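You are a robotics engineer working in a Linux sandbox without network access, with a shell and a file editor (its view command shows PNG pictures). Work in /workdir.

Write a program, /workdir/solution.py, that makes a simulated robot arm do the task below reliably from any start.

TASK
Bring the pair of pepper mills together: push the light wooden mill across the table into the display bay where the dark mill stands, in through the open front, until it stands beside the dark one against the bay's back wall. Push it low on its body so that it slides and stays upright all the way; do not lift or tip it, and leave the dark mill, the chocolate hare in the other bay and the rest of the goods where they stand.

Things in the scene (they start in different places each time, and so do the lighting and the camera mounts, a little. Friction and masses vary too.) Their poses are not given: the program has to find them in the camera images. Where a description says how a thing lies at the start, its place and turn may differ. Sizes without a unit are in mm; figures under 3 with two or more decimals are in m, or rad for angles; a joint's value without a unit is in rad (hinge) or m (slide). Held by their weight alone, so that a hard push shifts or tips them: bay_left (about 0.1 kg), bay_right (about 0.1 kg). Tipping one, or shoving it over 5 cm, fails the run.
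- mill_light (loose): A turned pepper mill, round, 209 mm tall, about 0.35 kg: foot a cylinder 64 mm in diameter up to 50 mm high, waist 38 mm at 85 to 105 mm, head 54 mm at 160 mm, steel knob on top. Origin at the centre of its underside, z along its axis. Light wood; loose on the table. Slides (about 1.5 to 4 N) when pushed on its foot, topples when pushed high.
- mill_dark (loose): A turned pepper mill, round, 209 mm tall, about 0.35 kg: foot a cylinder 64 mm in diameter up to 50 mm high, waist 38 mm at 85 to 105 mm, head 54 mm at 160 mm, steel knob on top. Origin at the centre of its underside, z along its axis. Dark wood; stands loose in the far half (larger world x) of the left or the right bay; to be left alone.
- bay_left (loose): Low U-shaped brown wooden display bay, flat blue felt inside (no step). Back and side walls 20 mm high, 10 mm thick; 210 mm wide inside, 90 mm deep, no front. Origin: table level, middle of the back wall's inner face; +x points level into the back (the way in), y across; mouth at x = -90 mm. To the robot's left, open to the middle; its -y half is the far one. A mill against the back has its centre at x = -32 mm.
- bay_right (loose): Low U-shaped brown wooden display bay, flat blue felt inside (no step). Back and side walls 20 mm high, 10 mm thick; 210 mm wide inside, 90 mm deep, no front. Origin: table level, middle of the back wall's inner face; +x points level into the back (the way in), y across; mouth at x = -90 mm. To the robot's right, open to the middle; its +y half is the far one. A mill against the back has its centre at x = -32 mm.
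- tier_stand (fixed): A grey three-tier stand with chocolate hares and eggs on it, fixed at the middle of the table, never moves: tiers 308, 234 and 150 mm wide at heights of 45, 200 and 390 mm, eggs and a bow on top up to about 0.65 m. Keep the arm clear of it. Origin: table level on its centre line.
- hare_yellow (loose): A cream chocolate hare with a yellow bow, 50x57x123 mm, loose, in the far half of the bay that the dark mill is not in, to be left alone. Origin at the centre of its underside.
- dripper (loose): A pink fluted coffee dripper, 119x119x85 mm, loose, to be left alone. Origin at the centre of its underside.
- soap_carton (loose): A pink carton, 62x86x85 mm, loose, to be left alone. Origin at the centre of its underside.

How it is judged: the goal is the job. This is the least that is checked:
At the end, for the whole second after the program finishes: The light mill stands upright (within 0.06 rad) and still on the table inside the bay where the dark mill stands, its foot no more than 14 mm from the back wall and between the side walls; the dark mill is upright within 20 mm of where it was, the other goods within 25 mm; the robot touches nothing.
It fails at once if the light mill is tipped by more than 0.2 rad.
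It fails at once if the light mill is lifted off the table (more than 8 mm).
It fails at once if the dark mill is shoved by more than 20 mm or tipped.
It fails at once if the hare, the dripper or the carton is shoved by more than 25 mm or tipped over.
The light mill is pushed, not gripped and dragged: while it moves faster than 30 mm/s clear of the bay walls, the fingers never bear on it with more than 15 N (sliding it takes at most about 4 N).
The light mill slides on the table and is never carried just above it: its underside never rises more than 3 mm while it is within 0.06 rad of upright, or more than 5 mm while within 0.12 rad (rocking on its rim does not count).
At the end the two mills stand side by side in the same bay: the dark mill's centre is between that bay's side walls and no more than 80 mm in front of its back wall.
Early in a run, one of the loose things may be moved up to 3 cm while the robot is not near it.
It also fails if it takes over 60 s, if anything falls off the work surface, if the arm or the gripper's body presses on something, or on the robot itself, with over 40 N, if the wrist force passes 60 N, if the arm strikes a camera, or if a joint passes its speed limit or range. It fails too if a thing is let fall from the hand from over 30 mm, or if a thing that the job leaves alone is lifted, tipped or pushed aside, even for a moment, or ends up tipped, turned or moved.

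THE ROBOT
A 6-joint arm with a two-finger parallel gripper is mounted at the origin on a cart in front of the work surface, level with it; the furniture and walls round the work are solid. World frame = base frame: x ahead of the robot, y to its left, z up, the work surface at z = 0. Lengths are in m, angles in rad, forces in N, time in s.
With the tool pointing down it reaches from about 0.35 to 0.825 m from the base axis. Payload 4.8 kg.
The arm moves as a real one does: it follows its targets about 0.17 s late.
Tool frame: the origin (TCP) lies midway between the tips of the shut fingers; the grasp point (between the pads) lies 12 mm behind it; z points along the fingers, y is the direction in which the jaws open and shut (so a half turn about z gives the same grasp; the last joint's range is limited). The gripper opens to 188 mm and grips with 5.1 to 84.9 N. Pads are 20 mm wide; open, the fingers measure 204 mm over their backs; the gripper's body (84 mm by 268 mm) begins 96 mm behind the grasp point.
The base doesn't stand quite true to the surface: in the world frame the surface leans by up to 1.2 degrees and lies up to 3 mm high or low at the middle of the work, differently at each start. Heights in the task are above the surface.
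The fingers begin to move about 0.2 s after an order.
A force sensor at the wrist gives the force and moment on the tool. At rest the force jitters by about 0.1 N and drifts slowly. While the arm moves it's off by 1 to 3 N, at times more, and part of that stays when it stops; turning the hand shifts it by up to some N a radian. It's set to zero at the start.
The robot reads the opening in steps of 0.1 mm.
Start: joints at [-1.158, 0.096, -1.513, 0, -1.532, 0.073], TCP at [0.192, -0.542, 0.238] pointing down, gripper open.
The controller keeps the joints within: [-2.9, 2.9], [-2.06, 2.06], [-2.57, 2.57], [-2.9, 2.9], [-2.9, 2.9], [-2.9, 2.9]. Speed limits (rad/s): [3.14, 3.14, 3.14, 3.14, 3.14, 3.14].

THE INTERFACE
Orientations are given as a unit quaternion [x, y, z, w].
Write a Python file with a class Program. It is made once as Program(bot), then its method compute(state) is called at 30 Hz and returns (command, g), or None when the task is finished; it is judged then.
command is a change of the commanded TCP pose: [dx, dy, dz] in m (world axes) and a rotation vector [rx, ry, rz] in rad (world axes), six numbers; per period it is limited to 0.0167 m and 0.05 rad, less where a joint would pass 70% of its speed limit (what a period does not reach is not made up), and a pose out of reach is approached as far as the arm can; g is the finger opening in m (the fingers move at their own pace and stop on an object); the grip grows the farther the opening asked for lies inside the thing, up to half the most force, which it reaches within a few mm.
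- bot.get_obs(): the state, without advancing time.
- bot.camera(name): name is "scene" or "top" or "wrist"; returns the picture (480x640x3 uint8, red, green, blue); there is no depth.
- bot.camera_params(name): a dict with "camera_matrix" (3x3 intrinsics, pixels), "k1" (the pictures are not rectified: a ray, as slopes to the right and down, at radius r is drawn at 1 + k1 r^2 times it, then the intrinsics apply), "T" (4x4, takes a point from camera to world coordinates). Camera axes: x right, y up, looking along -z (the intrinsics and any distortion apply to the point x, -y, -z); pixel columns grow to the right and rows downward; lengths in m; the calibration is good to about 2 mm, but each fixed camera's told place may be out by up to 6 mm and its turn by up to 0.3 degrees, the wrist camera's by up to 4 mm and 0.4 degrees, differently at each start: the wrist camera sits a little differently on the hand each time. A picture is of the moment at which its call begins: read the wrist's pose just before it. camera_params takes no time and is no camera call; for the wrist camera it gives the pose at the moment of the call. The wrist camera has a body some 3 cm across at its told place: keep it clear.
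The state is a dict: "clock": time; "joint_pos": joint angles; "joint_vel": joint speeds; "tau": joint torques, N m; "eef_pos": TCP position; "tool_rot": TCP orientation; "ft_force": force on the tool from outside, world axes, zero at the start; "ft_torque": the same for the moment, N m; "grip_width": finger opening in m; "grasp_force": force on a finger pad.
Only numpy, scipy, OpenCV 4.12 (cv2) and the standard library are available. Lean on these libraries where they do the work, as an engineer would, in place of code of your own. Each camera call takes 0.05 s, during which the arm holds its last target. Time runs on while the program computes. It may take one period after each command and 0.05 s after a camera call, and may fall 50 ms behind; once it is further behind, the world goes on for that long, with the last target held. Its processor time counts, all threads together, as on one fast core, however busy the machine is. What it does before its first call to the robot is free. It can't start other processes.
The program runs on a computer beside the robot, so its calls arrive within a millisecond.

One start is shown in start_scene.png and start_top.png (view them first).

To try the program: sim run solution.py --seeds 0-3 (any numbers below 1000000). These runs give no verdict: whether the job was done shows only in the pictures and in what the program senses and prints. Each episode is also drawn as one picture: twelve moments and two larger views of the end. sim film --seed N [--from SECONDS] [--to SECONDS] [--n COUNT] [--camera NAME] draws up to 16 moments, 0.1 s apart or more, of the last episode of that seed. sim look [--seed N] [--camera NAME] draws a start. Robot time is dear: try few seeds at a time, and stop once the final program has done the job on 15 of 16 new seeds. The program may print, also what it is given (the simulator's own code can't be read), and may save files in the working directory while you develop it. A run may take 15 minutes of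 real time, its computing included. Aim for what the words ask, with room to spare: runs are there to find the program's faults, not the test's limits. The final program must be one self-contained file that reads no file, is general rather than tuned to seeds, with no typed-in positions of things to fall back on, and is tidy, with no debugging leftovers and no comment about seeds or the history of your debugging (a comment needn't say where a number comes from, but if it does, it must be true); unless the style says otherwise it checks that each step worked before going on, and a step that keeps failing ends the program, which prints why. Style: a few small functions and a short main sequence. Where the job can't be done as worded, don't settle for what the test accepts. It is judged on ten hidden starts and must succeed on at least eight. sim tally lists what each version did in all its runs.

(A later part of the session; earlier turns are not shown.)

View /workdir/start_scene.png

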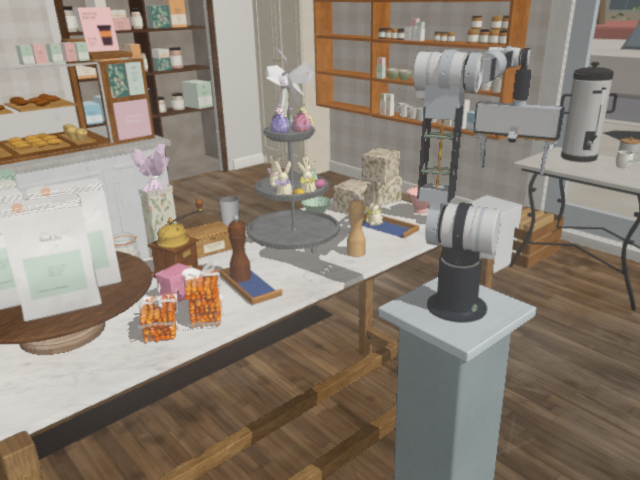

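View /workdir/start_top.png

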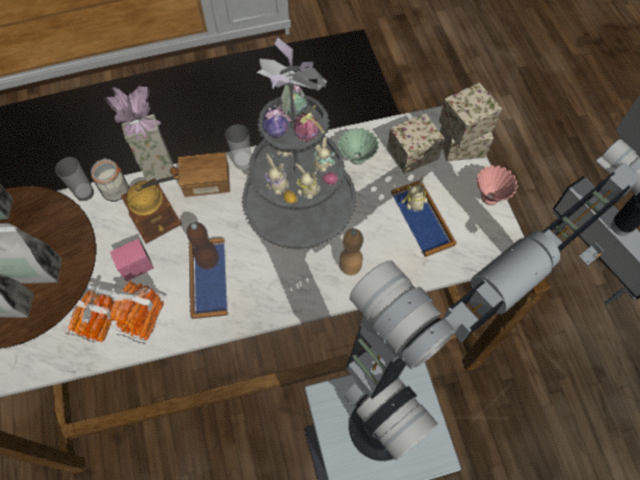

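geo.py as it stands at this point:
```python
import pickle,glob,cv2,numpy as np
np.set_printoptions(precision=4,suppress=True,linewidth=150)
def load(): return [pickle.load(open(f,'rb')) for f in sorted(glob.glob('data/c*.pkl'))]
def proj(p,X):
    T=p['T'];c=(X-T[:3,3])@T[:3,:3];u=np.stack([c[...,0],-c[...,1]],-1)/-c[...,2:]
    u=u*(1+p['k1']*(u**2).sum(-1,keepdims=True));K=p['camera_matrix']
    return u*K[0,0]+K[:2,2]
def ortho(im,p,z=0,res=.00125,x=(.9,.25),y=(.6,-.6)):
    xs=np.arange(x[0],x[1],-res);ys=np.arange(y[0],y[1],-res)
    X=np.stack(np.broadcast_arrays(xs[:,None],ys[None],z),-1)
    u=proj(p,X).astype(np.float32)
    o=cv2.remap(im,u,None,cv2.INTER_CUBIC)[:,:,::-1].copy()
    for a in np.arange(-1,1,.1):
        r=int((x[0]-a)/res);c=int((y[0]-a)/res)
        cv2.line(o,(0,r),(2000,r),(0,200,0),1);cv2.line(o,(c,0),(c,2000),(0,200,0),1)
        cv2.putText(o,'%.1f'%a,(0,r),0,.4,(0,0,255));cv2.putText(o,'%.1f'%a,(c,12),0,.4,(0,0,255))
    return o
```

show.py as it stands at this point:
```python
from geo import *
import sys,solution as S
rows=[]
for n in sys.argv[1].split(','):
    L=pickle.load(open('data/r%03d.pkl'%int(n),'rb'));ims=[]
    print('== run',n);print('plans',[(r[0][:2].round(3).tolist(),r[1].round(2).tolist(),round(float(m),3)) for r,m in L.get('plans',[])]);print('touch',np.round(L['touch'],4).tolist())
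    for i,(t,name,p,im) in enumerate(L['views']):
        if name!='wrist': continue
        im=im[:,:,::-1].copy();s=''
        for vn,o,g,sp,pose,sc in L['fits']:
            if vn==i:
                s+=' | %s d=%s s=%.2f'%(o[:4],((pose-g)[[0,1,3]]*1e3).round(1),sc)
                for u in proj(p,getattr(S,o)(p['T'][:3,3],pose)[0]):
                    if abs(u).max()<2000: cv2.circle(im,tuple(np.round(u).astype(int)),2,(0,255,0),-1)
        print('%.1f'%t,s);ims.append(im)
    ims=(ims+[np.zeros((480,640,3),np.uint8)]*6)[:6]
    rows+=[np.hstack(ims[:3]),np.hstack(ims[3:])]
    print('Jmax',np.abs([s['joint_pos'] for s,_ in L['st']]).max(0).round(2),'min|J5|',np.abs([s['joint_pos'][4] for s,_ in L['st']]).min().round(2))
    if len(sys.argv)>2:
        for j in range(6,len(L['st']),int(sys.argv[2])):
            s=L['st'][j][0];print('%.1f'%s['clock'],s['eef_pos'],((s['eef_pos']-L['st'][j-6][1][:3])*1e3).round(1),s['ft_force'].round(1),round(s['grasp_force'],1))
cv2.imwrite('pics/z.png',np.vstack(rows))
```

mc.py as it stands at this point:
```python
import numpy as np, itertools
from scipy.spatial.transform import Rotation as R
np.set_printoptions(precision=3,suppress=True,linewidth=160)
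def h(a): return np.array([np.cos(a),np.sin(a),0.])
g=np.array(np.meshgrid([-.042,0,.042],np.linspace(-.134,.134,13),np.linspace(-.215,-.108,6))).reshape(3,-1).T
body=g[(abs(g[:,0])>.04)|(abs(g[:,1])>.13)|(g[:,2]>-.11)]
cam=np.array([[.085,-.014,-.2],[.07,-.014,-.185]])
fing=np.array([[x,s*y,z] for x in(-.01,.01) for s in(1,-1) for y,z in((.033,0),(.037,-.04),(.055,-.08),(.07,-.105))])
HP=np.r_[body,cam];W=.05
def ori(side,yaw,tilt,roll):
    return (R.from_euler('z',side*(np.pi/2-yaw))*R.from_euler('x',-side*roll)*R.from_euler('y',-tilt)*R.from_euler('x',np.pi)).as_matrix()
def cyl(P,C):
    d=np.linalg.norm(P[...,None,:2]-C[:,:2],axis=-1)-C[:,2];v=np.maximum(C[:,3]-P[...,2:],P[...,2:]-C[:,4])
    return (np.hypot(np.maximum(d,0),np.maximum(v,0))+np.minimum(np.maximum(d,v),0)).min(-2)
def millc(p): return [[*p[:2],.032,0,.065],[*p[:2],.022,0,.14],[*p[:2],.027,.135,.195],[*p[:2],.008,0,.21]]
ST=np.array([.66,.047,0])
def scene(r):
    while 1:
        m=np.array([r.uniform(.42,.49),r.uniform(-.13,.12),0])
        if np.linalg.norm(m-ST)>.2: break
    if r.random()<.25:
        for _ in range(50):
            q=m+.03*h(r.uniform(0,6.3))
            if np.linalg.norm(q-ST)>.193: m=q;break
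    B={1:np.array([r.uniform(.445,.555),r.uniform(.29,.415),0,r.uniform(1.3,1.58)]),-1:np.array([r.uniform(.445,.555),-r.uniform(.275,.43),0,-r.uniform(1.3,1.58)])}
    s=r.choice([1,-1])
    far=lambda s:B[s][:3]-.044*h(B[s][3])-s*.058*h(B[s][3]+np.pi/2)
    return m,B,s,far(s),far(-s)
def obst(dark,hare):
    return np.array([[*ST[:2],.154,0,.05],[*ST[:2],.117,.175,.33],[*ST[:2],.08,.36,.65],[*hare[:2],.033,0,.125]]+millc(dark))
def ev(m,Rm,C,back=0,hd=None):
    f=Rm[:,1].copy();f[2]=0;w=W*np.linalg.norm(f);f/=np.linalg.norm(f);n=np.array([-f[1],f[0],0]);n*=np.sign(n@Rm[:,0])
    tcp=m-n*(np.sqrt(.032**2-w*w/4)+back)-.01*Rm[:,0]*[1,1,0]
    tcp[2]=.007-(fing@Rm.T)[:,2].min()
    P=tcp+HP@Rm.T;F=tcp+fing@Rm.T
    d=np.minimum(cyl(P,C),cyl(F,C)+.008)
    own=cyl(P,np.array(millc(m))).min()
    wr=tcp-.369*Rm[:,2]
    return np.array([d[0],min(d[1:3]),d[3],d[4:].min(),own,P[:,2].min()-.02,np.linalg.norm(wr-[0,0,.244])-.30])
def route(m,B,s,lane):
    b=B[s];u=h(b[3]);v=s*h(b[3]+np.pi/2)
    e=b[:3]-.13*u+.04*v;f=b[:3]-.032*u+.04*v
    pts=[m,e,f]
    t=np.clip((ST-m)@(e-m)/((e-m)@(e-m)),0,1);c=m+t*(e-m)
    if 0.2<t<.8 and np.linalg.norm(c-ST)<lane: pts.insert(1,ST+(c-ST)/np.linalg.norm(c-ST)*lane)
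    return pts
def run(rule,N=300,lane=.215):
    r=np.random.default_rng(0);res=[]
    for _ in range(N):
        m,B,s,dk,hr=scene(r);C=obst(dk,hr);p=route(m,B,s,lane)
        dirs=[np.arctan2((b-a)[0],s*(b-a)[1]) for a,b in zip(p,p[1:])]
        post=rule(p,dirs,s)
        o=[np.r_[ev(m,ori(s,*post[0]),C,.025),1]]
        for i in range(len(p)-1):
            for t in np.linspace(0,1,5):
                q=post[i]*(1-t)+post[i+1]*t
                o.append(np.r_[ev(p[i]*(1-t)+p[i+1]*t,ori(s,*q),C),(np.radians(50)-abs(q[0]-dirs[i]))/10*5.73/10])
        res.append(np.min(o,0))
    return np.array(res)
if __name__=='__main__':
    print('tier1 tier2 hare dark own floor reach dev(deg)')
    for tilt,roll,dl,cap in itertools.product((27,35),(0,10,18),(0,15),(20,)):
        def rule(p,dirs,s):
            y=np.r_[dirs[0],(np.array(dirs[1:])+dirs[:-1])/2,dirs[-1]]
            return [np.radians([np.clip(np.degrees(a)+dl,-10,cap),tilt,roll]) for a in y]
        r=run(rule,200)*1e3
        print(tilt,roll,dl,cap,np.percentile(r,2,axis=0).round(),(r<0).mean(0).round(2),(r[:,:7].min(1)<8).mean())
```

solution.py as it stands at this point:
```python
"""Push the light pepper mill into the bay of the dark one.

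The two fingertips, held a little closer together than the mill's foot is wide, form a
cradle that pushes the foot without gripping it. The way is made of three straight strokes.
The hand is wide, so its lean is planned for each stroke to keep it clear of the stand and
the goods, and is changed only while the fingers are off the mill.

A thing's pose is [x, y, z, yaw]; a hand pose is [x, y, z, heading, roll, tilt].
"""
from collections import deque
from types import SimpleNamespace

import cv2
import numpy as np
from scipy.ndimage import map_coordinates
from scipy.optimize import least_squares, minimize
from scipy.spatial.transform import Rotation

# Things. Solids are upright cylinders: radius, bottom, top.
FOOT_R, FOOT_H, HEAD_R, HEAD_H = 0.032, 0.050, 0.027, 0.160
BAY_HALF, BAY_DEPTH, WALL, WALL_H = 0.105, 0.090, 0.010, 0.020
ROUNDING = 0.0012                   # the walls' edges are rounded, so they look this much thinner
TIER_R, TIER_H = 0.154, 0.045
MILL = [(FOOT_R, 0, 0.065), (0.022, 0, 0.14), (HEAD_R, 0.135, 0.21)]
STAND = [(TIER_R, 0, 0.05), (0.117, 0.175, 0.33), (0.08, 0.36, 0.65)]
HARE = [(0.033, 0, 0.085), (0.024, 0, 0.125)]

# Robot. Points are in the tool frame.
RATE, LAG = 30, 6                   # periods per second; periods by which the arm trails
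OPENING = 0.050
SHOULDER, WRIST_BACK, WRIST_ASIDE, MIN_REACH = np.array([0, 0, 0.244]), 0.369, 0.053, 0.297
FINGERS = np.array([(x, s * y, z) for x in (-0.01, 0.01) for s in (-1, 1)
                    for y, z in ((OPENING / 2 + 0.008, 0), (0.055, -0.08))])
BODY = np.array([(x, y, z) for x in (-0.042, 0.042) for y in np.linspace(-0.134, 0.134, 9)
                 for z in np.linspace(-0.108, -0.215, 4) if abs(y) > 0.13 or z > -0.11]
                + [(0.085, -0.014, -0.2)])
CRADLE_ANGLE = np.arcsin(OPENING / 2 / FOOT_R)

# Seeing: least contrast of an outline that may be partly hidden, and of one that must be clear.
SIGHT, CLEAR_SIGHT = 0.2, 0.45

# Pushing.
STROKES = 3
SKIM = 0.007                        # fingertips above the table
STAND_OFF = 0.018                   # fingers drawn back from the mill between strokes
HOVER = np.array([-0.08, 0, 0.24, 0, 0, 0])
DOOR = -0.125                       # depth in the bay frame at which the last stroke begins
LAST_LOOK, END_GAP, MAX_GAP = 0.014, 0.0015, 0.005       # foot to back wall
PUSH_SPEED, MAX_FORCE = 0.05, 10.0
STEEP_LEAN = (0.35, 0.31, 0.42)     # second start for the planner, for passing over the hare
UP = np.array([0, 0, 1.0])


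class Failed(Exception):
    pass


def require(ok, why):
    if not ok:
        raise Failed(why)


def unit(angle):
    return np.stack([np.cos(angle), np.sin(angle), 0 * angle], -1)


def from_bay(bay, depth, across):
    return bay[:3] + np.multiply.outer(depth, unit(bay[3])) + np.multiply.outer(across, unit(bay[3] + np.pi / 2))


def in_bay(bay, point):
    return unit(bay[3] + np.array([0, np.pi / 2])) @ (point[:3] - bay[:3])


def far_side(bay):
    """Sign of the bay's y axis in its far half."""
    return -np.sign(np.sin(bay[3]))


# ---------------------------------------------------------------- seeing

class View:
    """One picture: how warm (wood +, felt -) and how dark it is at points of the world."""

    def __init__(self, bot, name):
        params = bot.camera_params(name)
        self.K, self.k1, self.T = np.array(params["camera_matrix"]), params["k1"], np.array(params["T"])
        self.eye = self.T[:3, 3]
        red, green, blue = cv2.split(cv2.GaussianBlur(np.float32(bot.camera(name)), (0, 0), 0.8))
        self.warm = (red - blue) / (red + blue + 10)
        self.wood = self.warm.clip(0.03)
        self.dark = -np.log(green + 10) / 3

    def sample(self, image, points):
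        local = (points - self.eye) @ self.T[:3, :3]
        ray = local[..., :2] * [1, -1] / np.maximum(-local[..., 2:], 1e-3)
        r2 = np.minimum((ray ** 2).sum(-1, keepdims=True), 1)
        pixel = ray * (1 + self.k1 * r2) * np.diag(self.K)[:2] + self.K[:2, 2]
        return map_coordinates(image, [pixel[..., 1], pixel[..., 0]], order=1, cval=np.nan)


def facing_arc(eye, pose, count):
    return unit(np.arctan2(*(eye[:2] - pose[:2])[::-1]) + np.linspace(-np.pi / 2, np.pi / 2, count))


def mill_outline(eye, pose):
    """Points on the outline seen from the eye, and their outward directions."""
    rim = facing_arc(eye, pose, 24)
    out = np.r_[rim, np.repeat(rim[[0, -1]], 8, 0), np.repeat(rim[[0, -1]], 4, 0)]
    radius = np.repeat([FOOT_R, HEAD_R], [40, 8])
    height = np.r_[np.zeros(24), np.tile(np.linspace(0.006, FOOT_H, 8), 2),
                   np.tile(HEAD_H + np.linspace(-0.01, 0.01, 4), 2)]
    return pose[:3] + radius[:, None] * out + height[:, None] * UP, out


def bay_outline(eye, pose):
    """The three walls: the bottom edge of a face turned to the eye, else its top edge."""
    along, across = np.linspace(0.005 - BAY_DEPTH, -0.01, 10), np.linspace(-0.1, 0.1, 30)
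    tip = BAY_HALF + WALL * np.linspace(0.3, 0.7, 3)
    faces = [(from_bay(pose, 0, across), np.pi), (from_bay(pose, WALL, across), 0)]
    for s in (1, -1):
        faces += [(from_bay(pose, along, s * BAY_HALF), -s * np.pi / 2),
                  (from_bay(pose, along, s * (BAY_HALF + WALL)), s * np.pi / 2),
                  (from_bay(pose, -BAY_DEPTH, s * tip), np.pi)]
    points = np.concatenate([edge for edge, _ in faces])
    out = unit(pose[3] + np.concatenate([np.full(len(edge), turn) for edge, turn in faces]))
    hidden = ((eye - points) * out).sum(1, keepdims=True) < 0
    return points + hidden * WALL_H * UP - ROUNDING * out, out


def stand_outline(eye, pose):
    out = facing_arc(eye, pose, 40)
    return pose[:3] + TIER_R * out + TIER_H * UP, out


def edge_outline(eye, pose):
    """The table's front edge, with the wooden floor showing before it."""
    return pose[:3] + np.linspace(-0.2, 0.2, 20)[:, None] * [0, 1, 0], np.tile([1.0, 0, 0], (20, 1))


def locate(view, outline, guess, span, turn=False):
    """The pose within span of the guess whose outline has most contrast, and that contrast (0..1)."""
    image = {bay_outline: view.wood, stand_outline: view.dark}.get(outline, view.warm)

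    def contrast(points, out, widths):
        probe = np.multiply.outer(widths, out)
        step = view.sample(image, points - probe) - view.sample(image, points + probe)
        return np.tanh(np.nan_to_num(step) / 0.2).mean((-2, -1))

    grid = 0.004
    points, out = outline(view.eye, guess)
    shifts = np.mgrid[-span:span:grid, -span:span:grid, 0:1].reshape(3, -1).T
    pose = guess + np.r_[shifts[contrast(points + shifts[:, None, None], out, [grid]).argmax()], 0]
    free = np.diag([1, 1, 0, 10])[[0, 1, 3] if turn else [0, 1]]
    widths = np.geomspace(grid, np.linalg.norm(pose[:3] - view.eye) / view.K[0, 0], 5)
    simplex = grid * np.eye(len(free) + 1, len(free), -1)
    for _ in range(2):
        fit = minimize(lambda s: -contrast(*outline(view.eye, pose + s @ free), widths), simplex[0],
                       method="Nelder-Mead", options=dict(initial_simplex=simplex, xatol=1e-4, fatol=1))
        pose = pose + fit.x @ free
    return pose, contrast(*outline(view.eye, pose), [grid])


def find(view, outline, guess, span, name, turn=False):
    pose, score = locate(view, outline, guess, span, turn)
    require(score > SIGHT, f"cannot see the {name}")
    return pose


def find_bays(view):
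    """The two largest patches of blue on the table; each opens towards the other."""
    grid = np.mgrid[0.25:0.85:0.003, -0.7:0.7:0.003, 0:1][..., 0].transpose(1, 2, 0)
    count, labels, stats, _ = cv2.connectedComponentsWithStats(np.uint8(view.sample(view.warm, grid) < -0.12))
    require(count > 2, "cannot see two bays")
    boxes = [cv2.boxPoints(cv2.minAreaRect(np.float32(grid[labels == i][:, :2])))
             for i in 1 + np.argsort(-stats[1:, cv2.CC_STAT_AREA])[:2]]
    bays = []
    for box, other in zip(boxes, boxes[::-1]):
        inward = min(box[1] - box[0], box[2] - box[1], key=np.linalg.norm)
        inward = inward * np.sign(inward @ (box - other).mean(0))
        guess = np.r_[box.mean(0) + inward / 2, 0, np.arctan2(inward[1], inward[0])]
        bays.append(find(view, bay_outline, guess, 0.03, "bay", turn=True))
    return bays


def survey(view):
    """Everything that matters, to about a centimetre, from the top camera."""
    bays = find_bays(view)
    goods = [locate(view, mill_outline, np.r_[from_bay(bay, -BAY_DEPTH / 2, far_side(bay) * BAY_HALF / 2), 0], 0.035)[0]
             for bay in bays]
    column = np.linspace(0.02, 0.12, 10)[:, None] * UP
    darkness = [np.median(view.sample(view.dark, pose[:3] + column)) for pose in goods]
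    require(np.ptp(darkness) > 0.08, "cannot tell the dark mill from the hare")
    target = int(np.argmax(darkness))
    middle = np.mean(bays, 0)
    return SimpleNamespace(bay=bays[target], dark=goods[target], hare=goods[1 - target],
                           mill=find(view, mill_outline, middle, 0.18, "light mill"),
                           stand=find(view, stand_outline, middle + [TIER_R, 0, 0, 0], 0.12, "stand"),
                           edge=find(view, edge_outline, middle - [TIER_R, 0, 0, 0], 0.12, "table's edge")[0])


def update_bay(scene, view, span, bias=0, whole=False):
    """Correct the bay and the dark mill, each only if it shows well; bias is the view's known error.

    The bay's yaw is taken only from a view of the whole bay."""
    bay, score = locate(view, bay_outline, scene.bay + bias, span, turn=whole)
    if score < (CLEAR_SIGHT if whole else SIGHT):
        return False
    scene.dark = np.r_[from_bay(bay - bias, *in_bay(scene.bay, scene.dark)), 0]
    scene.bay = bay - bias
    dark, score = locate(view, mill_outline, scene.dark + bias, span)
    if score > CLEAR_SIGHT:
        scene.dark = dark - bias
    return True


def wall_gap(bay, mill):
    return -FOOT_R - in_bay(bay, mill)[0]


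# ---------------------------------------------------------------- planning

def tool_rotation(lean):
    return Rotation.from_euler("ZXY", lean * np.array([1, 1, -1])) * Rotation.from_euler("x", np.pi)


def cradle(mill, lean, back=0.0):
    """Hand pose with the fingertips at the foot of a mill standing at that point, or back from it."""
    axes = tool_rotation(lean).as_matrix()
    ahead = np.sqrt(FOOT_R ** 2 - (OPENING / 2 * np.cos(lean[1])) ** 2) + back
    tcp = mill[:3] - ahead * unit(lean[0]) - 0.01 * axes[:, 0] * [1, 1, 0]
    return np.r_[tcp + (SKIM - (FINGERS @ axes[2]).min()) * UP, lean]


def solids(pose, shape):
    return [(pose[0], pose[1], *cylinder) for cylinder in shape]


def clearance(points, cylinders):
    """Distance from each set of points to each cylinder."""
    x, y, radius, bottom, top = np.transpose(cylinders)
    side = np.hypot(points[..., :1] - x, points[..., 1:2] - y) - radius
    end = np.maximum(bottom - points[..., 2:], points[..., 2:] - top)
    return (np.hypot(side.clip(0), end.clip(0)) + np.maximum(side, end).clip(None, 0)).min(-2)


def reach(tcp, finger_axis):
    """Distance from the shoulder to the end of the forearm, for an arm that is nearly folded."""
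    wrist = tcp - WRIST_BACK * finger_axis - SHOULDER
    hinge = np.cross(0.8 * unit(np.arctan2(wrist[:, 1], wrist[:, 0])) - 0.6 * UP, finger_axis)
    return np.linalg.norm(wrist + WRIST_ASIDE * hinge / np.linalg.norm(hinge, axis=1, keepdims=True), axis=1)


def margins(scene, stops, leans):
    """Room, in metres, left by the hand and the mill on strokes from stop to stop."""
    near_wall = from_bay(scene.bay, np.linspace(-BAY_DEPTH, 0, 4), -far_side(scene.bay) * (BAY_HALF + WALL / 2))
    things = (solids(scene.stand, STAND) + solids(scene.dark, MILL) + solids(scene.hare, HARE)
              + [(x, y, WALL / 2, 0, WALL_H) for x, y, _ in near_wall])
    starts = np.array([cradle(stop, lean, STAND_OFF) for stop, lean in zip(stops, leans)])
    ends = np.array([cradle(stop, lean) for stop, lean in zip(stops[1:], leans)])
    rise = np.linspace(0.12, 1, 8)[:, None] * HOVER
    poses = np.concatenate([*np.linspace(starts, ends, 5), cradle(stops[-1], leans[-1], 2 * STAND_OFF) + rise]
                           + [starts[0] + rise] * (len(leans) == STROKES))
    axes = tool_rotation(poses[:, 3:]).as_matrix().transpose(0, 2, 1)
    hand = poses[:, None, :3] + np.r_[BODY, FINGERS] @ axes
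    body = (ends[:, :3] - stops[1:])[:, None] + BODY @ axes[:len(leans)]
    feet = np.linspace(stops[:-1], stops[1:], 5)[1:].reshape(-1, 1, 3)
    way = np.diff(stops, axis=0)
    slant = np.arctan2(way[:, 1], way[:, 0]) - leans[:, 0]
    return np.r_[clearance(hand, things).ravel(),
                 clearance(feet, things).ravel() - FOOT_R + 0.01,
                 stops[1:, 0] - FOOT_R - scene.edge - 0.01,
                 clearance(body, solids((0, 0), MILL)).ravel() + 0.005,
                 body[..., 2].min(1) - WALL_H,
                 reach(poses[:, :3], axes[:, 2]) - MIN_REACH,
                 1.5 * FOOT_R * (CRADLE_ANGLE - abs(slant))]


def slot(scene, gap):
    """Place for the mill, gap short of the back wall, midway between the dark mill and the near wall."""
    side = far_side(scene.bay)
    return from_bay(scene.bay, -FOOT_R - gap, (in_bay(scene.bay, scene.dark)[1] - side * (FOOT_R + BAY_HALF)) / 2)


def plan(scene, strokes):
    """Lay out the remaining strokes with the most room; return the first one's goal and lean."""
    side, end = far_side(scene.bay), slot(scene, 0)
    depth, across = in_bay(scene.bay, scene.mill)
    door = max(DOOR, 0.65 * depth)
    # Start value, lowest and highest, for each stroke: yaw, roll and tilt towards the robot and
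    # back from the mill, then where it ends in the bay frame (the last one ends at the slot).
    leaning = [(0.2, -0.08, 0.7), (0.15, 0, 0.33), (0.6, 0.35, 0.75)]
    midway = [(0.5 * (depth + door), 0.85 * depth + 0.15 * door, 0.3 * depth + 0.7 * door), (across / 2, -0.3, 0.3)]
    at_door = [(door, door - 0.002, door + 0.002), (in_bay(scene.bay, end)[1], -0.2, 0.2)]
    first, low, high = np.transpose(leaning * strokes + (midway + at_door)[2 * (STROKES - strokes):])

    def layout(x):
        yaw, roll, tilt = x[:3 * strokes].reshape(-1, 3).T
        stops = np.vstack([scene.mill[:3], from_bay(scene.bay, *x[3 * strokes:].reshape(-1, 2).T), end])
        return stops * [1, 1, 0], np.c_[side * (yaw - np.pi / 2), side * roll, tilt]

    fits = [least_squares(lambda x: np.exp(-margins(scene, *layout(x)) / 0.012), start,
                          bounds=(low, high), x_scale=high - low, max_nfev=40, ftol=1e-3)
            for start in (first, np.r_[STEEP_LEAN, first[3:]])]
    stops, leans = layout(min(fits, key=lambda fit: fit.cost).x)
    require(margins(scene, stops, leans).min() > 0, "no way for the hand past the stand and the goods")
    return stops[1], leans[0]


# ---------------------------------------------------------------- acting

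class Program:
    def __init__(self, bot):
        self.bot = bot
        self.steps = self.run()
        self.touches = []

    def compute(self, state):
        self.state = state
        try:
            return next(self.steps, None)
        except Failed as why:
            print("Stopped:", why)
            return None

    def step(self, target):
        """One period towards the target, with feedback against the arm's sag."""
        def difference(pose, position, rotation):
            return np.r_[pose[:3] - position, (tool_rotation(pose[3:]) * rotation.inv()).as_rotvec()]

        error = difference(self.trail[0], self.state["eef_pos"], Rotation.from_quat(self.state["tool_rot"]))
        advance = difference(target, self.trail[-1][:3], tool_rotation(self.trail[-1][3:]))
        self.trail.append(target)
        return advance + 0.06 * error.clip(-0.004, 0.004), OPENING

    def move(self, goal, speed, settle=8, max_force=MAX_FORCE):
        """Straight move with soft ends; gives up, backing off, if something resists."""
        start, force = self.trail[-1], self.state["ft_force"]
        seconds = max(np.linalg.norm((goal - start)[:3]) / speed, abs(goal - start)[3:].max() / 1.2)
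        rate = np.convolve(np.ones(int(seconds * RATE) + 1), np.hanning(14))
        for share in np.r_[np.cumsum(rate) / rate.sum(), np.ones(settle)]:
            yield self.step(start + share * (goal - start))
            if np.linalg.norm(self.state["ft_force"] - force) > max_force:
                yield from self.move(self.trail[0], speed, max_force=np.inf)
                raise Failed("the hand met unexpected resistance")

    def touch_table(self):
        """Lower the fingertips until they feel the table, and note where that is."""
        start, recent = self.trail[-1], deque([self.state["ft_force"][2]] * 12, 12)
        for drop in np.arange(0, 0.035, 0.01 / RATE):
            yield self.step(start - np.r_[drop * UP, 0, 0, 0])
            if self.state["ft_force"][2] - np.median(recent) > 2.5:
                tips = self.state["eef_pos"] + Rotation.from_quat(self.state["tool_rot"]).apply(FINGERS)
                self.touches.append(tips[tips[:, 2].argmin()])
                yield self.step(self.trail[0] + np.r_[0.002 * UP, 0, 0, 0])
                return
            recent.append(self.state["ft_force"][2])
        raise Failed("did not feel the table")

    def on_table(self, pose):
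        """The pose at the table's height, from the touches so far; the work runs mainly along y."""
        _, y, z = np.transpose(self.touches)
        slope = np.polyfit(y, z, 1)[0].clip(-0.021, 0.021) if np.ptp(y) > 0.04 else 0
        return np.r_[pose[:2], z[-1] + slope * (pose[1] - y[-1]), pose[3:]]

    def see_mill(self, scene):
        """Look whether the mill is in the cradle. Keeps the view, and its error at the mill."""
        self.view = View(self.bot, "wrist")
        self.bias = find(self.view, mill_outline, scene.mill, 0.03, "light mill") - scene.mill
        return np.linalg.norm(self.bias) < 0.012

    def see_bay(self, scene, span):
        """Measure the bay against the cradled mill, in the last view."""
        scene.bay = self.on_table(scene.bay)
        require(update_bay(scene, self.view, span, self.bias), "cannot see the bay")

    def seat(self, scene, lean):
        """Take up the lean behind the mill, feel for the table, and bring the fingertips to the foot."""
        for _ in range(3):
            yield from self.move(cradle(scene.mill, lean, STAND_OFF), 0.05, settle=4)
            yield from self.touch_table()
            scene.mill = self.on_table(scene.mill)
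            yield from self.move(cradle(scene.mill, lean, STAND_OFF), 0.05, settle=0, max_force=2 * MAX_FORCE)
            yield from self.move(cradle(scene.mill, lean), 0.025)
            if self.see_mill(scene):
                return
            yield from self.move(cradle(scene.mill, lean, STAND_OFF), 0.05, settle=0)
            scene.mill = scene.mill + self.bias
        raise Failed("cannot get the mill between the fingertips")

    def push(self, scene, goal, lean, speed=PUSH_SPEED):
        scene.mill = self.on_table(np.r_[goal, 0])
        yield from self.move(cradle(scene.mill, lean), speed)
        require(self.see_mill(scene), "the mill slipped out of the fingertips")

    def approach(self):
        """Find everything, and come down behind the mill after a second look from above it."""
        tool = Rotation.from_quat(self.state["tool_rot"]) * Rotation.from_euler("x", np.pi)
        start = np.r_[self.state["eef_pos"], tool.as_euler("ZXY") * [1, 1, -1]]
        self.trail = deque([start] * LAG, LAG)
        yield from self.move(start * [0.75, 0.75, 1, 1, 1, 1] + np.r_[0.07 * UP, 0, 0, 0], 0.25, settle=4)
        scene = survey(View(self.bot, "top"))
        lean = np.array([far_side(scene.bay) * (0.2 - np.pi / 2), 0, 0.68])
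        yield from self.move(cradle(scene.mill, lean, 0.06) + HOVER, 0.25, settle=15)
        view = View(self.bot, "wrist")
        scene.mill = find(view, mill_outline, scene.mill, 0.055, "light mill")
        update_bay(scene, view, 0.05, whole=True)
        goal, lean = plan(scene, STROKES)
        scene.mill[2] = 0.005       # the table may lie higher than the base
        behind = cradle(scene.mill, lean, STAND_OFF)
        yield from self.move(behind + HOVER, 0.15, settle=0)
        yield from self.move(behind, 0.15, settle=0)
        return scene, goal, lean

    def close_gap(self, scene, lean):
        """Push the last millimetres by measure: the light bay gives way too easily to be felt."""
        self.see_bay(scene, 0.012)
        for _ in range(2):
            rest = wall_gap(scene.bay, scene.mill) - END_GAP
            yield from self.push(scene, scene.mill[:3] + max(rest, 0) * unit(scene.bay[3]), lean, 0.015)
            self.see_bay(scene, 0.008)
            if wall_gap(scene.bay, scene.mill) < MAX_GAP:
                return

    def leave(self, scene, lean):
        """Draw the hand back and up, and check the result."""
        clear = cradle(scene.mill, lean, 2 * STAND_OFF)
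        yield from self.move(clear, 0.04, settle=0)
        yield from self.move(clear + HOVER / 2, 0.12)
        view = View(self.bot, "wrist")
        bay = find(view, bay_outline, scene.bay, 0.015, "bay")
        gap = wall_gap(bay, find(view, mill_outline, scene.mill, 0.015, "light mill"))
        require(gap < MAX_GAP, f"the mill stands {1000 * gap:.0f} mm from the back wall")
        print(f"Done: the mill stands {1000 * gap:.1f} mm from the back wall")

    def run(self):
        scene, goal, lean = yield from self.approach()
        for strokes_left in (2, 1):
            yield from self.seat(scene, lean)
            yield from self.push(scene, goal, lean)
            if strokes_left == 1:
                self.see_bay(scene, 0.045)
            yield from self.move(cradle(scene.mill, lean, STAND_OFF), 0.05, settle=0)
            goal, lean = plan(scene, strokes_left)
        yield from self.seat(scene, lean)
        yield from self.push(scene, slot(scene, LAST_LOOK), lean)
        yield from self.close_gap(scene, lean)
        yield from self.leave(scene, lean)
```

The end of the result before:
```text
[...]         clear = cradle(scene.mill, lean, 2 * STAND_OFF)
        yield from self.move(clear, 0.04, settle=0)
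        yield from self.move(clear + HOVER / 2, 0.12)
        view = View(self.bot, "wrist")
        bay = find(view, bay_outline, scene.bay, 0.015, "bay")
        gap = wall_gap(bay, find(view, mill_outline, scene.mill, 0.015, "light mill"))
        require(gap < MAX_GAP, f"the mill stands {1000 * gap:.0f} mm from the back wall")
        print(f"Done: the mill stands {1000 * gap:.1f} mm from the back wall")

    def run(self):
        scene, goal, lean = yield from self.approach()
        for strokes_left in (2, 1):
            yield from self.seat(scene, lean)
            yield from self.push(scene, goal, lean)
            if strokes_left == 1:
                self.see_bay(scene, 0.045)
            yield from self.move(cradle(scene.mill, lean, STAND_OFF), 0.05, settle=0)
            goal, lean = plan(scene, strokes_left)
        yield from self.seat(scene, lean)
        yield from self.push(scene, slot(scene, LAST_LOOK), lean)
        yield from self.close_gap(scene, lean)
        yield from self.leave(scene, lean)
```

```bash
cd /workdir; python3 - <<'E'
s=open('solution.py').read()
def rep(a,b):
    global s
    assert s.count(a)==1,a
    s=s.replace(a,b)
rep("scene.mill[2] = 0.005       # the table may lie higher than the base","scene.mill[2] = 0.01        # stay high until the table has been felt")
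rep("+ [(0.085, -0.014, -0.2)])","+ [(0.085, -0.014, -0.2)])      # the last point is the wrist camera")
rep("""    # Start value, lowest and highest, for each stroke: yaw, roll and tilt towards the robot and
    # back from the mill, then where it ends in the bay frame (the last one ends at the slot).
""","""    # Unknowns as (start, lowest, highest): each stroke's yaw and roll, both of which lean the hand
    # towards the robot, and its tilt back from the mill; then the stops before the slot, in the bay frame.
""")
rep('''        lean = np.array([far_side(scene.bay) * (0.2 - np.pi / 2), 0, 0.68])
        yield from self.move(cradle(scene.mill, lean, 0.06) + HOVER, 0.25, settle=15)
''','''        lookout = np.array([far_side(scene.bay) * (0.2 - np.pi / 2), 0, 0.68])
        yield from self.move(cradle(scene.mill, lookout, 0.06) + HOVER, 0.25, settle=15)
''')
rep('''        yield from self.move(start * [0.75, 0.75, 1, 1, 1, 1] + np.r_[0.07 * UP, 0, 0, 0], 0.25, settle=4)
''','''        drawn_in = np.r_[0.75 * start[:2], start[2] + 0.07, start[3:]]      # takes the elbow out of the picture
        yield from self.move(drawn_in, 0.25, settle=4)
''')
rep("0.014, 0.0015, 0.005       #","0.014, 0.0015, 0.005    #")
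rep('''    def push(self, scene, goal, lean, speed=PUSH_SPEED):
''','''    def push(self, scene, goal, lean, speed=PUSH_SPEED):
        """Slide the cradled mill to the goal, and see that it came along."""
''')
rep('''        require(gap < MAX_GAP, f"the mill''','''        dark, score = locate(view, mill_outline, scene.dark, 0.03)
        require(score < CLEAR_SIGHT or np.linalg.norm(dark - scene.dark) < 0.015, "the dark mill has moved")
        require(gap < MAX_GAP, f"the mill''')
open('solution.py','w').write(s)
E
cat solution.py wrap.txt > dev.py; sim run dev.py --seeds 17-17; sim run dev.py --seeds 1-4 | grep -v drawn;  python3 show.py 7,8,9,10,11 | grep -v "^[0-9.]*  | mill d=[^|]*$"
cat > t9.py <<'E'
from geo import *
import solution as S,sys
for n in map(int,sys.argv[1].split(',')):
    L=pickle.load(open('data/r%03d.pkl'%n,'rb'));st=[s for s,_ in L['st']];t=np.array([s['clock'] for s in st]);o=[]
    for a in (2,4,6):
        v0,v1=L['views'][a],L['views'][a+1];k=(t>v0[0])&(t<v1[0])
        F=np.array([s['ft_force'] for s in st])[k];G=np.array([s['grasp_force'] for s in st])[k]
        m=[]
        for v in(v0,v1):
            im=v[3].astype(float);w=(im[...,0]-im[...,2])/(im[...,0]+im[...,2]+10)>.2;m.append(w)
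        o.append((np.linalg.norm(F,axis=1).max().round(1).item(),G.max().round(1).item()))
    print(n,'per stroke (max wrist N, max pad N)',o)
E
python3 t9.py 7,8,9,10,11
```

```text
seed 17: ran (38.84 s, 0.81 s of it while the program computed)
  peaks (forces smoothed over 0.04 s; joint_speed as a share of its limit): {'wrist_N': 5.98, 'joint_speed': 0.41}
  printed:
    Done: the mill stands 1.6 mm from the back wall
    log 7
seed 17 drawn, picture: /workdir/pics/film_48_17.png
1 run
seed 1: ran (37.86 s, 0.89 s of it while the program computed)
  peaks (forces smoothed over 0.04 s; joint_speed as a share of its limit): {'wrist_N': 4.25, 'joint_speed': 0.59}
  printed:
    Done: the mill stands -0.2 mm from the back wall
    log 10
seed 2: ran (35.28 s, 0.84 s of it while the program computed)
  peaks (forces smoothed over 0.04 s; joint_speed as a share of its limit): {'wrist_N': 5.9, 'joint_speed': 0.46}
  printed:
    Done: the mill stands 1.5 mm from the back wall
    log 8
seed 3: ran (39.33 s, 0.79 s of it while the program computed)
  peaks (forces smoothed over 0.04 s; joint_speed as a share of its limit): {'wrist_N': 4.45, 'joint_speed': 0.5}
  printed:
    Done: the mill stands 0.4 mm from the back wall
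    log 9
seed 4: ran (38.28 s, 0.84 s of it while the program computed)
  peaks (forces smoothed over 0.04 s; joint_speed as a share of its limit): {'wrist_N': 3.89, 'joint_speed': 0.4}
  printed:
    Done: the mill stands 2.0 mm from the back wall
    log 11
4 run
== run 7
plans [([0.433, 0.054], [1.21, -0.29, 0.57], 0.021), ([0.452, 0.22], [1.11, -0.17, 0.65], 0.027), ([0.484, 0.314], [1.25, -0.3, 0.58], 0.027)]
touch [[0.4043, -0.168, -0.0037], [0.3817, 0.0201, -0.0009], [0.4066, 0.1775, 0.0016]]
4.6  | mill d=[  8.  -15.5   0. ] s=0.55 | bay_ d=[  0.3 -19.2   5.4] s=0.16
25.8  | mill d=[ 1.1 -0.4  0. ] s=0.76 | bay_ d=[2.3 3.7 0. ] s=0.41 | mill d=[ 6.4 -3.3  0. ] s=0.20
32.9  | mill d=[ 0.6 -0.7  0. ] s=0.66 | bay_ d=[-0.4 -2.1  0. ] s=0.41 | mill d=[ 5.8 -0.5  0. ] s=0.50
34.3  | mill d=[ 0.7 -0.8  0. ] s=0.59 | bay_ d=[0.  0.2 0. ] s=0.31 | mill d=[-1.7  0.2  0. ] s=0.60
37.5  | bay_ d=[ 1.5 -0.8  0. ] s=0.40 | mill d=[ 1.4 -0.7  0. ] s=0.75 | mill d=[ 2.4 -0.6  0. ] s=0.81
Jmax [1.15 0.68 2.52 0.79 1.89 2.45] min|J5| 0.48
== run 8
plans [([0.459, -0.121], [-1.14, 0.09, 0.75], 0.017), ([0.465, -0.182], [-1.27, 0.17, 0.54], 0.025), ([0.477, -0.268], [-1.46, 0.3, 0.54], 0.025)]
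touch [[0.4218, 0.0163, -0.0015], [0.4139, -0.0771, -0.0029], [0.4324, -0.1285, -0.0039]]
4.5  | mill d=[ 2.9 11.5  0. ] s=0.68 | bay_ d=[-7.8  7.1 -2.4] s=0.79 | mill d=[-2.2 -3.1  0. ] s=0.65
22.2  | mill d=[-3.4  3.   0. ] s=0.76 | bay_ d=[ 5.6 -8.9  0. ] s=0.48 | mill d=[0.1 2.3 0. ] s=0.28
29.1  | mill d=[-1.3  3.8  0. ] s=0.76 | bay_ d=[-1.8 -0.6  0. ] s=0.46 | mill d=[1.7 2.9 0. ] s=0.58
30.7  | mill d=[-0.7  4.1  0. ] s=0.76 | bay_ d=[-0.8  0.   0. ] s=0.48 | mill d=[-0.5 -0.3  0. ] s=0.68
33.9  | bay_ d=[-0.9  3.9  0. ] s=0.47 | mill d=[-2.   3.9  0. ] s=0.76 | mill d=[-1.2  3.4  0. ] s=0.84
Jmax [1.15 0.86 2.53 0.96 1.77 2.4 ] min|J5| 0.67
== run 9
plans [([0.389, -0.074], [-1.54, 0.25, 0.6], 0.019), ([0.441, -0.285], [-1.43, 0.11, 0.62], 0.032), ([0.445, -0.381], [-1.5, 0.13, 0.71], 0.033)]
touch [[0.4221, 0.1096, -0.0048], [0.3504, -0.0253, -0.0069], [0.4072, -0.2345, -0.0068]]
4.8  | mill d=[16.8 -1.2  0. ] s=0.86 | bay_ d=[ 2.7 10.4 -9.4] s=0.20
26.9  | mill d=[-0.6  1.3  0. ] s=0.71 | bay_ d=[-0.7 -3.1  0. ] s=0.24 | mill d=[6.2 2.5 0. ] s=0.65
33.5  | mill d=[-0.8  2.2  0. ] s=0.82 | bay_ d=[0.7 4.7 0. ] s=0.50 | mill d=[-4.8 -0.6  0. ] s=0.65
34.7  | mill d=[-0.6  2.1  0. ] s=0.79 | bay_ d=[-0.1  0.3  0. ] s=0.45 | mill d=[-0.4  0.   0. ] s=0.65
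37.9  | bay_ d=[1.8 3.  0. ] s=0.63 | mill d=[-1.2  2.1  0. ] s=0.76 | mill d=[-0.9  1.5  0. ] s=0.84
Jmax [1.15 0.93 2.5  1.05 1.85 2.72] min|J5| 0.75
== run 10
plans [([0.421, 0.091], [1.52, -0.17, 0.73], 0.013), ([0.48, 0.202], [0.99, -0.05, 0.75], 0.013), ([0.512, 0.298], [1.06, -0.33, 0.52], 0.01)]
touch [[0.4485, -0.0653, 0.0005], [0.3658, 0.064, 0.0015], [0.4286, 0.1661, 0.0004]]
4.6  | mill d=[34.6 -6.8  0. ] s=0.47 | bay_ d=[-2.2 -9.8 -5.2] s=0.59 | mill d=[-3.   4.9  0. ] s=0.48
24.1  | mill d=[-4.3 -2.6  0. ] s=0.71 | bay_ d=[6.3 0.4 0. ] s=0.45 | mill d=[-16.8  -6.6   0. ] s=0.22
31.5  | mill d=[-3.7 -2.4  0. ] s=0.74 | bay_ d=[0.8 3.4 0. ] s=0.50 | mill d=[-4.3 -0.9  0. ] s=0.27
33.3  | mill d=[-3.  -2.9  0. ] s=0.60 | bay_ d=[-0.7  0.6  0. ] s=0.34 | mill d=[-0.9 -1.   0. ] s=0.29
36.5  | bay_ d=[-5.5 -5.   0. ] s=0.40 | mill d=[-3.5 -2.7  0. ] s=0.75 | mill d=[-4.5 -3.7  0. ] s=0.41
Jmax [1.16 0.69 2.57 0.95 1.83 2.46] min|J5| 0.38
== run 11
plans [([0.423, 0.011], [1.65, -0.11, 0.7], 0.025), ([0.457, 0.21], [1.08, -0.16, 0.65], 0.025), ([0.498, 0.299], [1.16, -0.28, 0.56], 0.026)]
touch [[0.4408, -0.1438, 0.004], [0.3704, -0.0228, 0.0039], [0.4077, 0.171, 0.0029]]
4.7  | mill d=[24.4 -0.7  0. ] s=0.51 | bay_ d=[2.5 4.4 6.6] s=0.23
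25.1  | mill d=[ 1.6 -0.1  0. ] s=0.72 | bay_ d=[3.4 0.6 0. ] s=0.50 | mill d=[-0.8  5.   0. ] s=0.26
32.0  | mill d=[ 0.8 -0.1  0. ] s=0.72 | bay_ d=[3.1 1.8 0. ] s=0.46 | mill d=[-0.6  3.8  0. ] s=0.34
33.8  | mill d=[ 1.4 -0.6  0. ] s=0.63 | bay_ d=[-0.3  0.3  0. ] s=0.35 | mill d=[-0.   3.6  0. ] s=0.51
36.9  | bay_ d=[ 1.2 -0.3  0. ] s=0.46 | mill d=[ 1.1 -0.6  0. ] s=0.79 | mill d=[ 1.3 -0.8  0. ] s=0.64
Jmax [1.16 0.66 2.54 0.78 1.9  2.51] min|J5| 0.45
7 per stroke (max wrist N, max pad N) [(2.7, 0.9), (3.2, 1.1), (3.3, 0.7)]
8 per stroke (max wrist N, max pad N) [(2.9, 0.3), (2.7, 0.5), (2.7, 0.5)]
9 per stroke (max wrist N, max pad N) [(4.2, 0.5), (3.9, 0.9), (3.7, 0.6)]
10 per stroke (max wrist N, max pad N) [(2.5, 0.9), (3.7, 0.7), (3.2, 0.8)]
11 per stroke (max wrist N, max pad N) [(3.0, 0.4), (3.3, 0.7), (2.9, 0.5)]
```

```bash
cd /workdir; python3 - <<'E'
from geo import *
import solution as S
from scipy.spatial.transform import Rotation as R
for n in (10,11,8,3):
  L=pickle.load(open('data/r%03d.pkl'%n,'rb'));st=[s for s,_ in L['st']]
  q=np.array([s['joint_pos'][2] for s in st]);i=q.argmin();s=st[i];tg=L['st'][i-6][1]
  z=R.from_quat(s['tool_rot']).as_matrix()[:,2]
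  print(n,s['clock'],q[i],(q<-2.56).sum(),tg,s['eef_pos'],S.reach(s['eef_pos'][None],z[None]),S.reach(tg[None,:3],S.tool_rotation(tg[3:]).as_matrix()[None,:,2]),np.sqrt(.3863**2+.5367**2+2*.3863*.5367*np.cos(q[i])))
E
sim film --seed 1 --from 9 --to 34 --n 12 --camera scene
```

```text
10 27.325 -2.5656780840916316 44 [ 0.4579  0.1593  0.0179  1.0619 -0.33    0.5203] [0.4574 0.159  0.0165] [0.3178] [0.3181] 0.29917581234895996
11 27.9417 -2.542068613840927 0 [ 0.439   0.1657  0.0198  1.1577 -0.2782  0.5633] [0.438 0.166 0.018] [0.3235] [0.3241] 0.3081138114012455
8 15.85 -2.5276593341128812 0 [ 0.4477 -0.0942  0.0154 -1.1443  0.0944  0.75  ] [ 0.4484 -0.0948  0.0159] [0.3201] [0.3202] 0.3135934659470885
3 15.5583 -2.5386118657716126 0 [ 0.4386 -0.1052  0.0168 -1.2639  0.2522  0.4058] [ 0.4391 -0.1036  0.017 ] [0.3111] [0.311] 0.3094267844640384
picture: /workdir/pics/part_1_1.png
```

```bash
cd /workdir; python3 - <<'E'
s=open('solution.py').read()
def rep(a,b):
    global s
    assert s.count(a)==1,a
    s=s.replace(a,b)
a=s.index("def reach(");b=s.index("def margins(")
s=s[:a]+'''def reach(tcp, finger_axis):
    """Distance from the shoulder to the end of the forearm, which lies beside the wrist, along its hinge."""
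    end = wrist = tcp - WRIST_BACK * finger_axis - SHOULDER
    for _ in range(4):
        span = np.linalg.norm(end, axis=1, keepdims=True)
        bend = np.arccos(((FOREARM ** 2 + span ** 2 - UPPER_ARM ** 2) / (2 * FOREARM * span)).clip(-1, 1))
        pitch = np.arcsin(end[:, 2:] / span) - bend
        hinge = np.cross(np.cos(pitch) * unit(np.arctan2(end[:, 1], end[:, 0])) + np.sin(pitch) * UP, finger_axis)
        end = wrist + WRIST_ASIDE * hinge / np.linalg.norm(hinge, axis=1, keepdims=True)
    return np.linalg.norm(end, axis=1)


'''+s[b:]
rep("SHOULDER, WRIST_BACK, WRIST_ASIDE, MIN_REACH = np.array([0, 0, 0.244]), 0.369, 0.053, 0.297\n","SHOULDER, UPPER_ARM, FOREARM = np.array([0, 0, 0.244]), 0.386, 0.537\nWRIST_BACK, WRIST_ASIDE = 0.369, 0.053\nMIN_REACH = 0.298                   # with the elbow at its limit\n")
rep("SIGHT, CLEAR_SIGHT = 0.2, 0.45","SIGHT, CLEAR_SIGHT = 0.2, 0.4")
rep('''def update_bay(scene, view, span, bias=0, whole=False):
    """Correct the bay and the dark mill, each only if it shows well; bias is the view's known error.

    The bay's yaw is taken only from a view of the whole bay."""
    bay, score = locate(view, bay_outline, scene.bay + bias, span, turn=whole)
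    if score < (CLEAR_SIGHT if whole else SIGHT):
''','''def update_bay(scene, view, span, least, bias=0, turn=False):
    """Correct the bay and the dark mill, each only if it shows well; bias is the view's known error."""
    bay, score = locate(view, bay_outline, scene.bay + bias, span, turn)
    if score < least:
''')
rep("update_bay(scene, view, 0.05, whole=True)","update_bay(scene, view, 0.05, CLEAR_SIGHT, turn=True)")
rep('''    def see_bay(self, scene, span):
        """Measure the bay against the cradled mill, in the last view."""
        scene.bay = self.on_table(scene.bay)
        require(update_bay(scene, self.view, span, self.bias), "cannot see the bay")
''','''    def see_bay(self, scene, span, least):
        """Measure the bay against the cradled mill in the last view, which shows too little of it for its yaw."""
        scene.bay = self.on_table(scene.bay)
        return update_bay(scene, self.view, span, least, self.bias)
''')
a=s.index("        self.see_bay(scene, 0.012)");b=s.index("    def leave")
s=s[:a]+'''        require(self.see_bay(scene, LAST_LOOK, SIGHT), "cannot see the back wall")
        for _ in range(2):
            rest = wall_gap(scene.bay, scene.mill) - END_GAP
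            yield from self.push(scene, scene.mill[:3] + max(rest, 0) * unit(scene.bay[3]), lean, 0.02)
            if not self.see_bay(scene, 0.008, SIGHT) or wall_gap(scene.bay, scene.mill) < MAX_GAP:
                return

'''+s[b:]
rep("self.see_bay(scene, 0.045)","self.see_bay(scene, 0.045, CLEAR_SIGHT)")
rep("0.014, 0.0015, 0.005 ","0.022, 0.0015, 0.005 ")
open('solution.py','w').write(s)
E
export OMP_NUM_THREADS=1; python3 - <<'E'
from geo import *
import solution as S
from scipy.spatial.transform import Rotation as R
for n in range(12):
  st=[s for s,_ in pickle.load(open('data/r%03d.pkl'%n,'rb'))['st']]
  q=np.array([s['joint_pos'][2] for s in st]);z=R.from_quat([s['tool_rot'] for s in st]).as_matrix()[:,:,2]
  e=S.reach(np.array([s['eef_pos'] for s in st]),z)-np.sqrt(.3863**2+.5367**2+2*.3863*.5367*np.cos(q));print(e.min().round(4),e.max().round(4),end=' | ')
E
sed -i 's/if r.random()<.25:/if r.random()<1:/' mc.py; python3 mc3.py | cut -c1-170
```

View /workdir/pics/part_1_1.png

```text
-0.002 -0.0008 | -0.002 -0.0005 | -0.0019 -0.0005 | -0.0019 -0.0009 | -0.0027 -0.0005 | -0.0026 -0.0006 | -0.0014 -0.0006 | -0.0026 -0.0006 | -0.0017 -0.0007 | -0.0017 -0.0006 | -0.0034 -0.0004 | -0.0027 -0.0005 | 13 [0.008 0.02  0.02 ] [ 0.505 -0.074  0.   ] [ 0.553 -0.319  0.    -1.528] [0.57  0.245 0.   ] [0.008 0.503 1.622 1.151 0.895 2.529 0.879 1.685 1.934 0.492] [-0.87  0.03
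14 [0.009 0.02  0.023] [ 0.498 -0.063  0.   ] [ 0.524 -0.347  0.    -1.46 ] [0.571 0.311 0.   ] [0.009 0.481 1.363 1.151 0.885 2.516 0.807 1.685 1.997 0.556] [-0.87  0.01
79 [0.001 0.005 0.008] [ 0.514 -0.105  0.   ] [ 0.486 -0.291  0.    -1.474] [0.506 0.254 0.   ] [0.001 0.444 1.632 1.151 0.863 2.503 0.648 1.685 1.914 0.585] [-0.98  0.33
82 [0.022 0.029 0.029] [0.463 0.104 0.   ] [ 0.461 -0.355  0.    -1.401] [0.527 0.284 0.   ] [0.022 0.392 1.899 1.151 0.945 2.471 1.008 1.704 2.815 0.908] [-1.61  0.33  0
87 [0.027 0.032 0.032] [0.43  0.069 0.   ] [ 0.5   -0.388  0.    -1.384] [0.544 0.263 0.   ] [0.027 0.394 1.448 1.151 0.99  2.465 1.07  1.765 2.813 0.814] [-1.62  0.3   0
119 [0.005 0.016 0.016] [ 0.507 -0.09   0.   ] [ 0.553 -0.296  0.    -1.547] [0.56  0.242 0.   ] [0.005 0.508 1.854 1.151 0.886 2.519 0.675 1.685 1.77  0.509] [-0.88  0.2
176 [0.006 0.019 0.019] [ 0.504 -0.115  0.   ] [0.535 0.335 0.    1.53 ] [ 0.519 -0.26   0.   ] [0.006 0.453 0.931 1.151 0.691 2.494 0.942 1.685 2.197 0.452] [ 1.19 -0.33
43 [0.008 0.024 0.024] [ 0.482 -0.144  0.   ] [0.51  0.318 0.    1.511] [ 0.525 -0.288  0.   ] [0.008 0.434 1.351 1.151 0.695 2.469 0.853 1.685 2.422 0.574] [ 1.38 -0.33 
72 [0.005 0.009 0.012] [ 0.501 -0.109  0.   ] [ 0.451 -0.32   0.    -1.567] [0.577 0.279 0.   ] [0.005 0.411 1.29  1.151 0.862 2.504 0.707 1.685 2.076 0.624] [-1.14  0.33
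room minx t J1..6 minJ5
[[0.001 0.386 0.637 1.151 0.585 2.426 0.648 1.685 1.77  0.397]
 [0.008 0.392 0.707 1.151 0.611 2.428 0.681 1.685 1.914 0.431]
 [0.014 0.398 0.872 1.151 0.672 2.444 0.791 1.685 2.068 0.486]
 [0.023 0.419 1.27  1.151 0.885 2.476 0.878 1.739 2.395 0.645]
 [0.029 0.456 1.596 1.151 1.004 2.504 1.036 1.855 2.61  0.85 ]
 [0.031 0.488 1.821 1.151 1.117 2.518 1.121 1.898 2.759 0.944]
 [0.032 0.508 2.271 1.151 1.156 2.529 1.157 1.949 2.815 1.011]]
```

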